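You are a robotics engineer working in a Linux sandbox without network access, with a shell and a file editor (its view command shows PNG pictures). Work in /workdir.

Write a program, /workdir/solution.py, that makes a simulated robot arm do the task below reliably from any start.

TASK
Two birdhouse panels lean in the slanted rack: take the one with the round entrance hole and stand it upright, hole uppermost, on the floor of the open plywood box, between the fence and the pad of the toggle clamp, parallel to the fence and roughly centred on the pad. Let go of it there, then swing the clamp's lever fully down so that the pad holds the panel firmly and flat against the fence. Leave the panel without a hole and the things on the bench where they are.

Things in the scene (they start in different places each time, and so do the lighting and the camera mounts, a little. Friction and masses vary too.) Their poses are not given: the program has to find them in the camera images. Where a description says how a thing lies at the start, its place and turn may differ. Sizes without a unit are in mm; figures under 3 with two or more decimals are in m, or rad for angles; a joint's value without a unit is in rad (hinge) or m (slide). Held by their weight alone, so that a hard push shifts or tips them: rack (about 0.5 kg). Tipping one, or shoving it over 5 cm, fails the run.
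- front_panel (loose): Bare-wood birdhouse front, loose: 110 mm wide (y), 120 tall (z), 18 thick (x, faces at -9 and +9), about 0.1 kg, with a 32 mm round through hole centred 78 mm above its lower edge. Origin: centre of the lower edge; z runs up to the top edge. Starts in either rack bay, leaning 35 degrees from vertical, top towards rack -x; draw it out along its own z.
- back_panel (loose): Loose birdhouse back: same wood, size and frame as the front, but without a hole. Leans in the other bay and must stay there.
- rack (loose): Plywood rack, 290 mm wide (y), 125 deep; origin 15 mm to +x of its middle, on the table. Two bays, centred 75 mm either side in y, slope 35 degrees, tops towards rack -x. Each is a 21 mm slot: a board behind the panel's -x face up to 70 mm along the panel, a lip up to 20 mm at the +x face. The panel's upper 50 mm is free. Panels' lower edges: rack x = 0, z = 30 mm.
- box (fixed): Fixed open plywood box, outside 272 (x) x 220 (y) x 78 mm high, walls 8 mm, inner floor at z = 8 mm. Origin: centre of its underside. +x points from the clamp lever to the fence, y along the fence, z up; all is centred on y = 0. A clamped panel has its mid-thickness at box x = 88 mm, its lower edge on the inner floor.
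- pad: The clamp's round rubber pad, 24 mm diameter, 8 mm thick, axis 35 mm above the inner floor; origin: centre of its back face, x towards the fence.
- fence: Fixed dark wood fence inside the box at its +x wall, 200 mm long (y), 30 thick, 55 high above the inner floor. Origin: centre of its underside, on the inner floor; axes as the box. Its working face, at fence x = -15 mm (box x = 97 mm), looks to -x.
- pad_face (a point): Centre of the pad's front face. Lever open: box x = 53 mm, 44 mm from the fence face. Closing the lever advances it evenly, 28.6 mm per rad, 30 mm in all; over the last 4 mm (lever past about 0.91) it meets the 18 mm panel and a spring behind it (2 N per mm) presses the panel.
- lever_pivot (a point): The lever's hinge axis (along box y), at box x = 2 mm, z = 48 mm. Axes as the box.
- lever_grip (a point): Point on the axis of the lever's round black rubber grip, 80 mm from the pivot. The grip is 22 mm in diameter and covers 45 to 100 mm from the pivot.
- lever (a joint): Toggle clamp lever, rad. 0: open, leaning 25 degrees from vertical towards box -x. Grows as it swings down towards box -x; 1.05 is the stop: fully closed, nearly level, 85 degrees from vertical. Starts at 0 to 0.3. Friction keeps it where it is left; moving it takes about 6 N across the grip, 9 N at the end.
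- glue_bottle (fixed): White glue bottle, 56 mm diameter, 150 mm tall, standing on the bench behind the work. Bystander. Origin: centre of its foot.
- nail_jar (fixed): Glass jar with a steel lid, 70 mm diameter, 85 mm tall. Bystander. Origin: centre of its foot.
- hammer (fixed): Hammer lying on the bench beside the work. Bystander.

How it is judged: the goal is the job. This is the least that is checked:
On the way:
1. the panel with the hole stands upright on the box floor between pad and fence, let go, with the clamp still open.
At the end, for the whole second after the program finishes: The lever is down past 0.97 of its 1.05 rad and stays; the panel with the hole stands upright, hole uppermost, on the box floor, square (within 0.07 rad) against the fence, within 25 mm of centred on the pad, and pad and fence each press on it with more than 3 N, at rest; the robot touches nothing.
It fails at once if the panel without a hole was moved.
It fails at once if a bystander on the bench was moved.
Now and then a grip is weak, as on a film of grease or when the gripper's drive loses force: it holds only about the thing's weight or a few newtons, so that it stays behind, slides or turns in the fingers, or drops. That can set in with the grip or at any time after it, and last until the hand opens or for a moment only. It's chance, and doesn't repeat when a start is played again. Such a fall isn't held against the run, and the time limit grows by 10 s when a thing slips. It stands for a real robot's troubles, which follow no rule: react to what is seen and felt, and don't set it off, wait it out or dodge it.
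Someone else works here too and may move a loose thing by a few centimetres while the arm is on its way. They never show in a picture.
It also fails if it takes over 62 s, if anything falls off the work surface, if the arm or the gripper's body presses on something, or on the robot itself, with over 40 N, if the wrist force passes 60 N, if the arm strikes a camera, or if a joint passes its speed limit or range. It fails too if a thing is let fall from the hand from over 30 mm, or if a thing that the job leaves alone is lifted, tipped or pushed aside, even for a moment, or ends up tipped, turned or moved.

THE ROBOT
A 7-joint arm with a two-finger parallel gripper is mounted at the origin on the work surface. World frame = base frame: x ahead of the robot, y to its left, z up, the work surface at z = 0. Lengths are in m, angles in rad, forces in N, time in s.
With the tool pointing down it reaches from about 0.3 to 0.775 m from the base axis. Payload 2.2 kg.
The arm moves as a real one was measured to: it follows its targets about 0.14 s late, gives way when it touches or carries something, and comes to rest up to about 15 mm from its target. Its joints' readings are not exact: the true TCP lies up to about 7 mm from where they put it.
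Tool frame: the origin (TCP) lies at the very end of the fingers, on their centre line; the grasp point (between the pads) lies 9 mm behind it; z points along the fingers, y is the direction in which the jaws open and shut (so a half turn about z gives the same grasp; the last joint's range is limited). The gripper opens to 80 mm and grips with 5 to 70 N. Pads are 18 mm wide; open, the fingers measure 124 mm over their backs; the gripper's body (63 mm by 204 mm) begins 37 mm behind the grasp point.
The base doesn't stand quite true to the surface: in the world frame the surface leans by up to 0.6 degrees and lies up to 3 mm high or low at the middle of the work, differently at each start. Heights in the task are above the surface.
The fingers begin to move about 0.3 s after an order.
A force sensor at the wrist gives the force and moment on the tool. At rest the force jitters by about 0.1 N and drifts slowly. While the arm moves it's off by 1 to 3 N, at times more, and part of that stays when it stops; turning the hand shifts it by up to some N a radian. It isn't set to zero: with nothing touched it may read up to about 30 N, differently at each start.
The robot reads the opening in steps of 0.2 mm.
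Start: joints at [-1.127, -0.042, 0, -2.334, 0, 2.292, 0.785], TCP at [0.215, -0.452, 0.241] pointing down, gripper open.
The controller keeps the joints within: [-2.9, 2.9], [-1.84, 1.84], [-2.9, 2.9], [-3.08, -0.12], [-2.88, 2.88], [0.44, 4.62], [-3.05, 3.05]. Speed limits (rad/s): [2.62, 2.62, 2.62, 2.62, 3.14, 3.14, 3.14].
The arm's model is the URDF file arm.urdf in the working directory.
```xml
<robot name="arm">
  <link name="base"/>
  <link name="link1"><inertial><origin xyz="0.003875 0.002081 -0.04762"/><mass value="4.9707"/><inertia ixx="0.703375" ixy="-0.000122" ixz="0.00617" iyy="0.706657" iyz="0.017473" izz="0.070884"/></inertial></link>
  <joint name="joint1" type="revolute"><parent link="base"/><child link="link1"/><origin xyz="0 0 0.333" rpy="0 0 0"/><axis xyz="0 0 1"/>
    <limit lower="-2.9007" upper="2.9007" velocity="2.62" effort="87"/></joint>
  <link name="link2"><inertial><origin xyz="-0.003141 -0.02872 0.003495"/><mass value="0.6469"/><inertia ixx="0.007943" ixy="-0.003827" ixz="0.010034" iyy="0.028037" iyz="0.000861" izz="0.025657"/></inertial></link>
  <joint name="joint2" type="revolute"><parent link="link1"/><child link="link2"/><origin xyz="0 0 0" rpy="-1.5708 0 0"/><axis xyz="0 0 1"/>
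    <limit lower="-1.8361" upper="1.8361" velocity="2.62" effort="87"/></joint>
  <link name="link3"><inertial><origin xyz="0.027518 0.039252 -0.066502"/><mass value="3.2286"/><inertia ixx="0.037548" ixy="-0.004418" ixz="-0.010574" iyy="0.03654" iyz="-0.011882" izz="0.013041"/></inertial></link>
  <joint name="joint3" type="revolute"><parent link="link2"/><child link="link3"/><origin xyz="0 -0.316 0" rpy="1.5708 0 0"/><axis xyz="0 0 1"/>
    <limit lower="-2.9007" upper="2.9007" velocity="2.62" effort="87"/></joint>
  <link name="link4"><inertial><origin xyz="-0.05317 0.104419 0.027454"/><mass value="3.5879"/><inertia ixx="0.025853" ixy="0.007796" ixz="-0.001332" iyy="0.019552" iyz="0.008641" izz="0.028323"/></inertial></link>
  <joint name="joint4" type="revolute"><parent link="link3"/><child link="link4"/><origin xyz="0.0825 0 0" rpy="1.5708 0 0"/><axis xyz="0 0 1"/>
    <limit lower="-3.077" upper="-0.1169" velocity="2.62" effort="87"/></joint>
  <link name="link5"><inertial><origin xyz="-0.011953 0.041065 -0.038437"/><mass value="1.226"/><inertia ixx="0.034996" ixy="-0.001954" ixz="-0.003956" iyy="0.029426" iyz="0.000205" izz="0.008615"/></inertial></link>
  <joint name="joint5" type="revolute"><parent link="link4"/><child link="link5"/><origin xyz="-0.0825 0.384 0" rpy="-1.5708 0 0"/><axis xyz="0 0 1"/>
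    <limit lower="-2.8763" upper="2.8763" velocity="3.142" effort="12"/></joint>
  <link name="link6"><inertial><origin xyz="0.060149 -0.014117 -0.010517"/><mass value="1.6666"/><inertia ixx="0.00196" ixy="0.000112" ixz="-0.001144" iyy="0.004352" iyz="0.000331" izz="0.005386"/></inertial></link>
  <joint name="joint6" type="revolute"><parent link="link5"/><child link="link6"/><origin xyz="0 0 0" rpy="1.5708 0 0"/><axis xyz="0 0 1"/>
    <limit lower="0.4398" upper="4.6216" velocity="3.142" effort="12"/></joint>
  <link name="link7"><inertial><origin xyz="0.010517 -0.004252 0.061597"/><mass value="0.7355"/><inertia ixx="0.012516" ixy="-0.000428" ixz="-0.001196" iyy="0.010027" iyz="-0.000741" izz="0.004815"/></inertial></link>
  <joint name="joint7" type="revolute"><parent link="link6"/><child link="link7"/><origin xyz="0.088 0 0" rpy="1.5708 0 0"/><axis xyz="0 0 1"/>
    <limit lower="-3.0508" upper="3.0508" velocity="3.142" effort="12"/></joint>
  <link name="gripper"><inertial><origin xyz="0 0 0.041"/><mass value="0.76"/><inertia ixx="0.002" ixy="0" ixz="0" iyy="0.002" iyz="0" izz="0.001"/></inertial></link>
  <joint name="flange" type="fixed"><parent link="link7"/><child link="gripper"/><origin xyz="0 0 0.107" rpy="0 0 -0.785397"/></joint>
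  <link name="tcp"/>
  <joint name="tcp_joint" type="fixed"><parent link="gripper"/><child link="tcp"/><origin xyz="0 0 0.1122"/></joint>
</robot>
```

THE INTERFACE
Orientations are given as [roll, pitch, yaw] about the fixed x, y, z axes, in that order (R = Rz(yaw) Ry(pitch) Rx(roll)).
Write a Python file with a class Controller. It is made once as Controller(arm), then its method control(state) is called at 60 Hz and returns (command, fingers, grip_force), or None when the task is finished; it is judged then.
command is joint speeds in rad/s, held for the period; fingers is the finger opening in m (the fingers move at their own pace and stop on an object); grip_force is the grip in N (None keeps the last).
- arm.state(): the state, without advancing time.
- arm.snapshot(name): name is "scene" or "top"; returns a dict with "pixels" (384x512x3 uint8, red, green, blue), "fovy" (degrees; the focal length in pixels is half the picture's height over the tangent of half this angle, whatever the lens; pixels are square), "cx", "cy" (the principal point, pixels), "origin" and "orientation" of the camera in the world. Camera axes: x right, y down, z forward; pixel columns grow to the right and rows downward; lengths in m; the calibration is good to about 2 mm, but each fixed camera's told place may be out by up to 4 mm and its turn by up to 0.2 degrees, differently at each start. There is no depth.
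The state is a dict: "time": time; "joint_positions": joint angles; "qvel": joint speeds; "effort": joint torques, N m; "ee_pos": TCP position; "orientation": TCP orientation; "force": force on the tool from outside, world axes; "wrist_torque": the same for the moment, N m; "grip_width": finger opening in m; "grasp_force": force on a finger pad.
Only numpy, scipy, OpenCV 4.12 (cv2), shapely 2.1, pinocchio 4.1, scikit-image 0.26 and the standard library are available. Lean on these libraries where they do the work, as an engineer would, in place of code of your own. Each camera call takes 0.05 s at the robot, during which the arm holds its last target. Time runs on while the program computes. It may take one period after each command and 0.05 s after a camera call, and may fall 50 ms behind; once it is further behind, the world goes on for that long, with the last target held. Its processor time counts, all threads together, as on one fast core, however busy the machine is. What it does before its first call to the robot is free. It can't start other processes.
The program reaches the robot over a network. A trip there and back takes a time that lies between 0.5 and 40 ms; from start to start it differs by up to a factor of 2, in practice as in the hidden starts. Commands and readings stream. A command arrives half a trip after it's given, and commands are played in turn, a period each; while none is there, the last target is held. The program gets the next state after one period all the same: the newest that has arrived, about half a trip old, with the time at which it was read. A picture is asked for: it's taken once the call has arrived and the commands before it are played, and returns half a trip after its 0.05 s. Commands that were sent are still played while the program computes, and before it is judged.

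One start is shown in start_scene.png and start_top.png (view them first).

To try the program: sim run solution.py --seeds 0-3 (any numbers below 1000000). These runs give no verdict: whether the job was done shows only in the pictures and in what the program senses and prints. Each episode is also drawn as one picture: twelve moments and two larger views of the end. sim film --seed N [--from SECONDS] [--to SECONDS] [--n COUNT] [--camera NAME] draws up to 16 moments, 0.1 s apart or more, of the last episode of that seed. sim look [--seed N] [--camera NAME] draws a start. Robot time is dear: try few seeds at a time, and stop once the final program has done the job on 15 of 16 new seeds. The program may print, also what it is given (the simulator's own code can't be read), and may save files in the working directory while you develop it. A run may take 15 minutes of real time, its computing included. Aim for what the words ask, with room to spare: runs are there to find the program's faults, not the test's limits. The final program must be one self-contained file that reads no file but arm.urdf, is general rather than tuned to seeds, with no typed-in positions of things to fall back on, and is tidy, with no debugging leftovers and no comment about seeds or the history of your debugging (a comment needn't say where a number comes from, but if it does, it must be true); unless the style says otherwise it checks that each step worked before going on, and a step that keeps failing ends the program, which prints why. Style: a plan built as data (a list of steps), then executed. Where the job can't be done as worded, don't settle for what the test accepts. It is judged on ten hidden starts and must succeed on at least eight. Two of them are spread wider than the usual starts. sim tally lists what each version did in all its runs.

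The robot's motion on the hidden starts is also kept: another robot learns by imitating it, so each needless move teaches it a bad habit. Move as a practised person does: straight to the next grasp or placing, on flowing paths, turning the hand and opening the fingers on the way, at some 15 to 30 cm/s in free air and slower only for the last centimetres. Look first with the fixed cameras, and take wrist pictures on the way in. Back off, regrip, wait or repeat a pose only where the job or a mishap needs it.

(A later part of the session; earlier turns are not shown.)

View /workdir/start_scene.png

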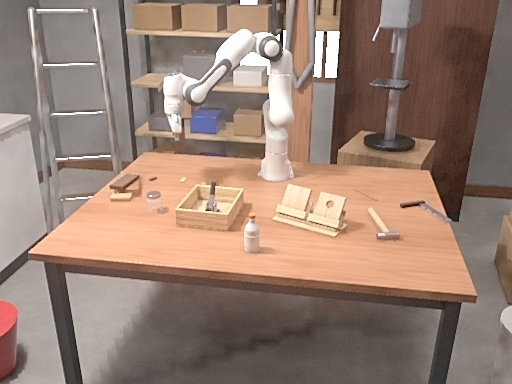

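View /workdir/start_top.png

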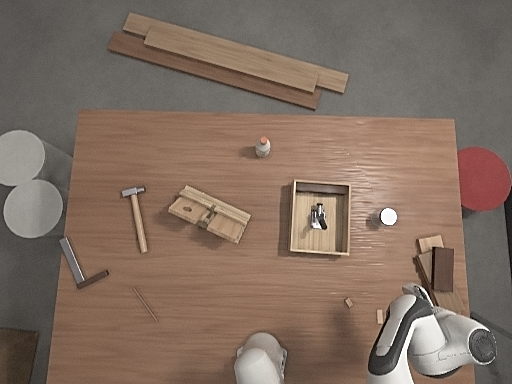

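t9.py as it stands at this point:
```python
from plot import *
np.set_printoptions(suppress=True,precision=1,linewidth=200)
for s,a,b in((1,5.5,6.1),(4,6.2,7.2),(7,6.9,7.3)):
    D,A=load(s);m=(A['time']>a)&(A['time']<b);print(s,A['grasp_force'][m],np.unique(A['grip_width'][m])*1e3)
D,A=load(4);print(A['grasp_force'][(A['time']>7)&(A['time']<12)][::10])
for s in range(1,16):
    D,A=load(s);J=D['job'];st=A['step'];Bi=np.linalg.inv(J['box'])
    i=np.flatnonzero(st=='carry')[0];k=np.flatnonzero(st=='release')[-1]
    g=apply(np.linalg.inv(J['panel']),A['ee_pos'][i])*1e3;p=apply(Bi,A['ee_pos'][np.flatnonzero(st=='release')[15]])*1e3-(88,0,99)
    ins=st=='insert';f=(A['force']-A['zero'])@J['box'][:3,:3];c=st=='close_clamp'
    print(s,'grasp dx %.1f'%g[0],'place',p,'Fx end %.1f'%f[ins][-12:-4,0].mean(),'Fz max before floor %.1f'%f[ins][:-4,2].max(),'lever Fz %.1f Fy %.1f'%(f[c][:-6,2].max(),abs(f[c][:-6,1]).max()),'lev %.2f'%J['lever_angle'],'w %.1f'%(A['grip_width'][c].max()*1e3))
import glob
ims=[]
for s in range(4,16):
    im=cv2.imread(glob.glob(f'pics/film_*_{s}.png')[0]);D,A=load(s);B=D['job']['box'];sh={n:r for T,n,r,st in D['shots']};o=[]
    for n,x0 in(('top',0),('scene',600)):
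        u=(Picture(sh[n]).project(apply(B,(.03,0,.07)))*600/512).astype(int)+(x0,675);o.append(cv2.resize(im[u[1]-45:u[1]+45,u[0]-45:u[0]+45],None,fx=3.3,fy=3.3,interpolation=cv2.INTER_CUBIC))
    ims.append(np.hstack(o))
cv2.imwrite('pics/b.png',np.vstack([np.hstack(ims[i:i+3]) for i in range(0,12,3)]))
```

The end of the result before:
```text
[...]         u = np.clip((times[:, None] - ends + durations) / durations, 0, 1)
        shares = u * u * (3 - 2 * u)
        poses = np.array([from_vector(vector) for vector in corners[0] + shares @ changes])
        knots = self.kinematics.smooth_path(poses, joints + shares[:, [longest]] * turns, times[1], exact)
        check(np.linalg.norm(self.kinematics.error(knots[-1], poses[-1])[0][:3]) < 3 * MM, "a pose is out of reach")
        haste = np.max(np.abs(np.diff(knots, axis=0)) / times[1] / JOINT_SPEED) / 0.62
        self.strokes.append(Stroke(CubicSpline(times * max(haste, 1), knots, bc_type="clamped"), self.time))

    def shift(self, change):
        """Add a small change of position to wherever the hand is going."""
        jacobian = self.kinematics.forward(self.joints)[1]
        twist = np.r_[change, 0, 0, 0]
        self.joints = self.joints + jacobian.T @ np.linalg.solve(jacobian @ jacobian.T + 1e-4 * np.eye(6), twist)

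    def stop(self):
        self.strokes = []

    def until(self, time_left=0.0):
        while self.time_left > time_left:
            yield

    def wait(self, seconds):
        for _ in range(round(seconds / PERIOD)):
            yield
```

```bash
cd /workdir; sim run solution.py --seeds 500-507 | sed 's/  peaks.*limit)://' | grep -v 'printed:\|drawn'
```

```text
seed 500: ran (17.11 s, 0.07 s of it while the program computed)
 {'wrist_N': 25.55, 'joint_speed': 0.62}
    The panel has slipped in the fingers: allowing for it.
    Done: the panel is clamped against the fence.
seed 501: ran (16.81 s, 0.08 s of it while the program computed)
 {'wrist_N': 24.52, 'joint_speed': 0.55}
    Done: the panel is clamped against the fence.
seed 502: ran (15.66 s, 0.14 s of it while the program computed)
 {'wrist_N': 20.3, 'joint_speed': 0.61}
    Done: the panel is clamped against the fence.
seed 503: ran (15.39 s, 0.08 s of it while the program computed)
 {'wrist_N': 19.19, 'joint_speed': 0.59}
    Done: the panel is clamped against the fence.
seed 504: ran (16.62 s, 0.07 s of it while the program computed)
 {'wrist_N': 20.77, 'joint_speed': 0.62}
    Done: the panel is clamped against the fence.
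seed 505: ran (16.28 s, 0.07 s of it while the program computed)
 {'wrist_N': 20.58, 'joint_speed': 0.58}
    Done: the panel is clamped against the fence.
seed 506: ran (18.17 s, 0.07 s of it while the program computed)
 {'wrist_N': 21.6, 'joint_speed': 0.55}
    Done: the panel is clamped against the fence.
seed 507: ran (17.47 s, 0.07 s of it while the program computed)
 {'wrist_N': 19.95, 'joint_speed': 0.56}
    Done: the panel is clamped against the fence.
8 run
```

```bash
cd /workdir; sim run solution.py --seeds 508-515 | sed 's/  peaks.*limit)://' | grep -v 'printed:\|drawn'; sim tally | tail -3
cat > ends.py <<'E'
import cv2,glob,numpy as np
for part in (0,1):
    ims=[]
    for s in range(500+8*part,508+8*part):
        im=cv2.imread(sorted(glob.glob(f'pics/film_*_{s}.png'))[-1])
        o=np.vstack([cv2.resize(im[835:985,150:450],None,fx=1.6,fy=1.6,interpolation=cv2.INTER_CUBIC),cv2.resize(im[840:970,780:1040],(480,240),interpolation=cv2.INTER_CUBIC)]);cv2.putText(o,str(s),(4,18),0,.6,(0,255,0),2);ims.append(o)
    cv2.imwrite(f'pics/e{part}.png',np.vstack([np.hstack(ims[:4]),np.hstack(ims[4:])]))
E
python3 ends.py
```

View /workdir/pics/e0.png

View /workdir/pics/e1.png

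```text
seed 508: ran (14.82 s, 0.07 s of it while the program computed)
 {'wrist_N': 22.62, 'joint_speed': 0.61}
    Done: the panel is clamped against the fence.
seed 509: ran (15.01 s, 0.07 s of it while the program computed)
 {'wrist_N': 21.93, 'joint_speed': 0.58}
    Done: the panel is clamped against the fence.
seed 510: ran (17.47 s, 0.13 s of it while the program computed)
 {'wrist_N': 19.79, 'joint_speed': 0.57}
    Done: the panel is clamped against the fence.
seed 511: ran (18.34 s, 0.07 s of it while the program computed)
 {'wrist_N': 21.52, 'joint_speed': 0.57}
    Done: the panel is clamped against the fence.
seed 512: ran (18.09 s, 0.12 s of it while the program computed)
 {'wrist_N': 20.42, 'joint_speed': 0.56}
    Done: the panel is clamped against the fence.
seed 513: ran (16.2 s, 0.07 s of it while the program computed)
 {'wrist_N': 18.52, 'joint_speed': 0.57}
    Done: the panel is clamped against the fence.
seed 514: ran (17.72 s, 0.08 s of it while the program computed)
 {'wrist_N': 22.05, 'joint_speed': 0.57}
    Done: the panel is clamped against the fence.
seed 515: ran (15.87 s, 0.08 s of it while the program computed)
 {'wrist_N': 23.74, 'joint_speed': 0.63}
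    Done: the panel is clamped against the fence.
8 run
version 7, dev.py: 7 runs, on seeds 2-3,5-6,9,11-12; peak wrist force 24 N, highest fall 135 mm, largest shift of a thing to be left alone 0 mm
version 8, dev.py: 3 runs, on seeds 9-10,13; peak wrist force 20 N, highest fall 120 mm, largest shift of a thing to be left alone 0 mm
version 9, solution.py as it stands: 16 runs, on seeds 500-515; peak wrist force 26 N, highest fall 0 mm, largest shift of a thing to be left alone 0 mm
```

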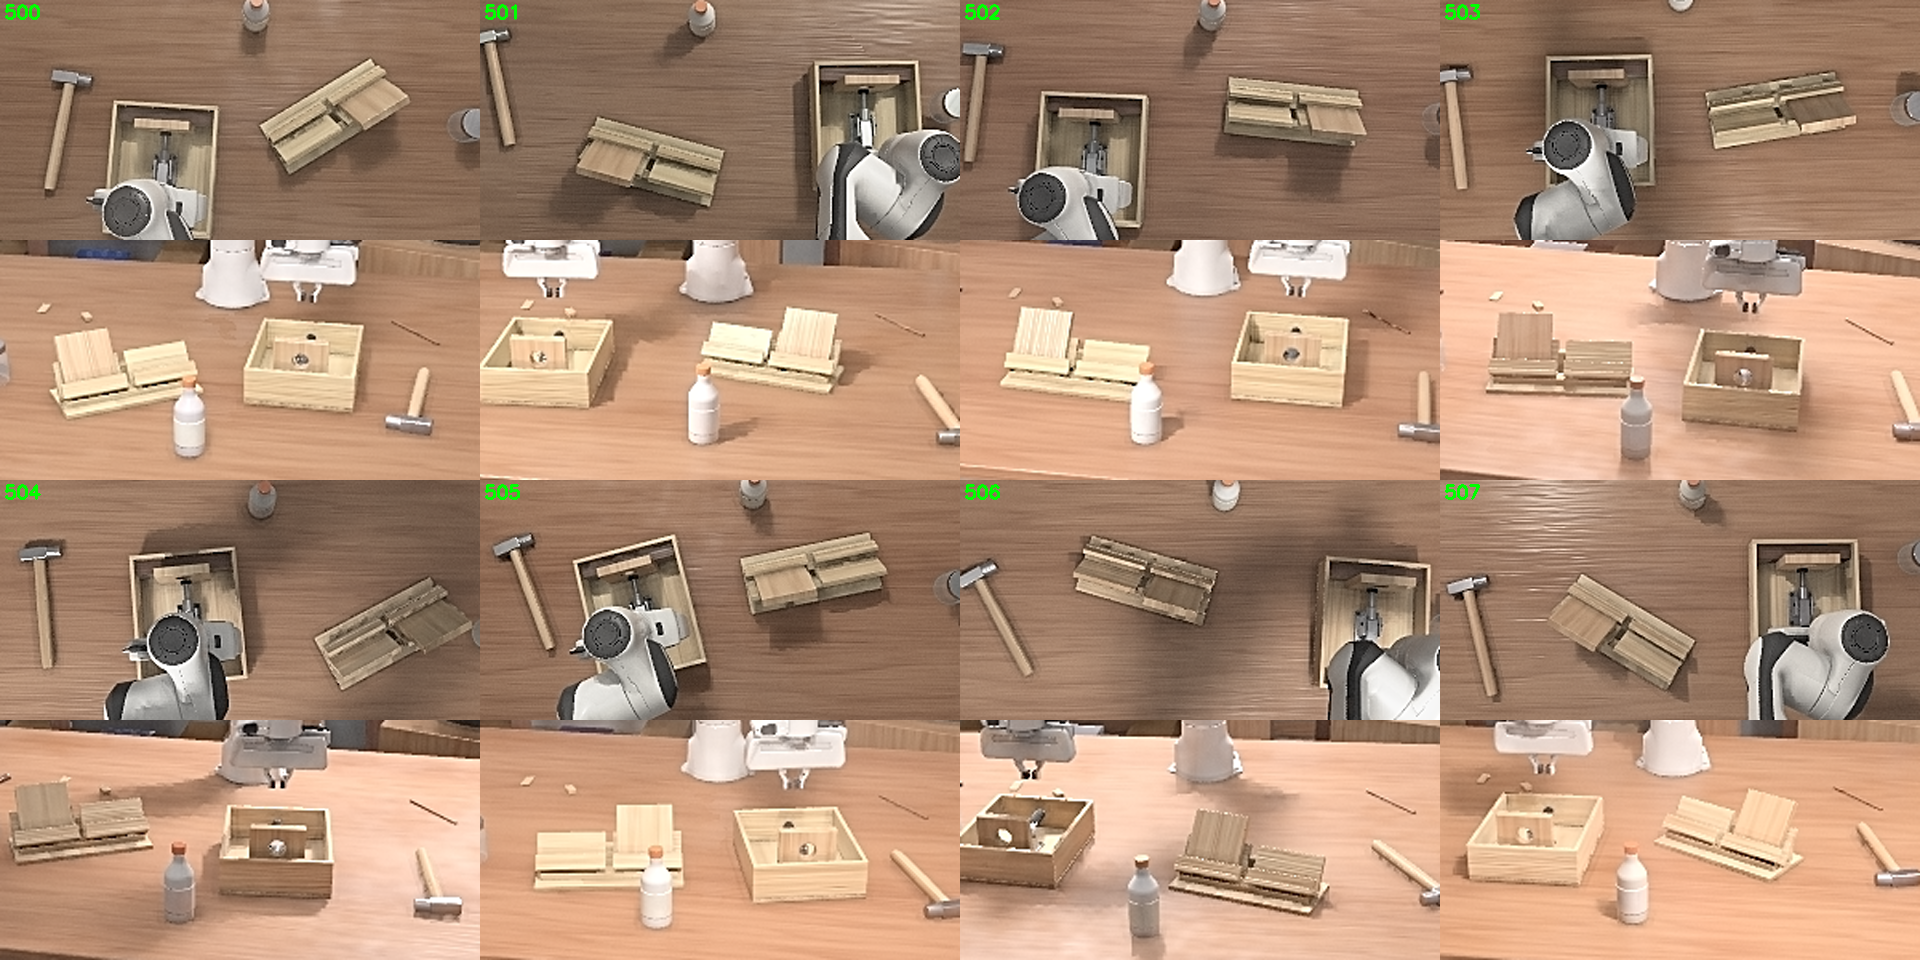

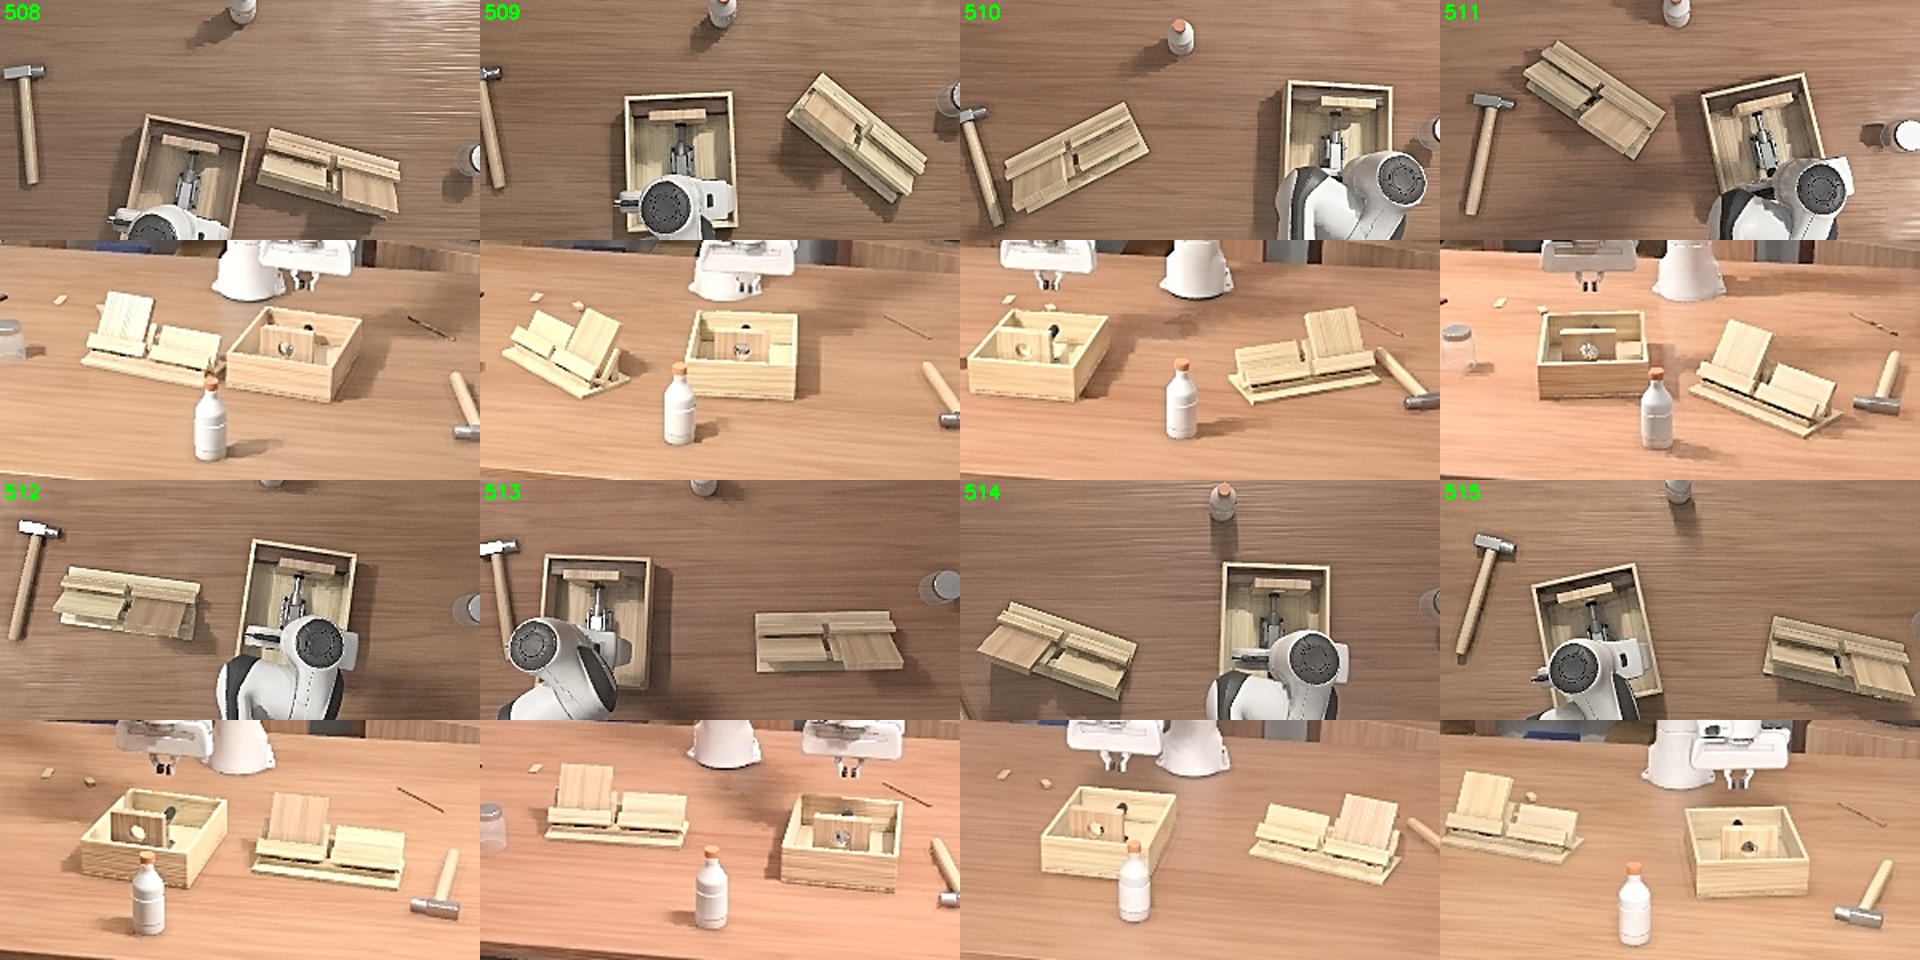

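```bash
cd /workdir; mkdir -p dev; mv data logs res.pkl *.bak *.sh __pycache__ dev/ 2>/dev/null; for f in *.py; do [ $f = solution.py ] || mv $f dev/; done; ls; sim tally | tail -1
```

```text
arm.urdf
dev
pics
solution.py
start_scene.png
start_top.png
version 9, solution.py as it stands: 16 runs, on seeds 500-515; peak wrist force 26 N, highest fall 0 mm, largest shift of a thing to be left alone 0 mm
```

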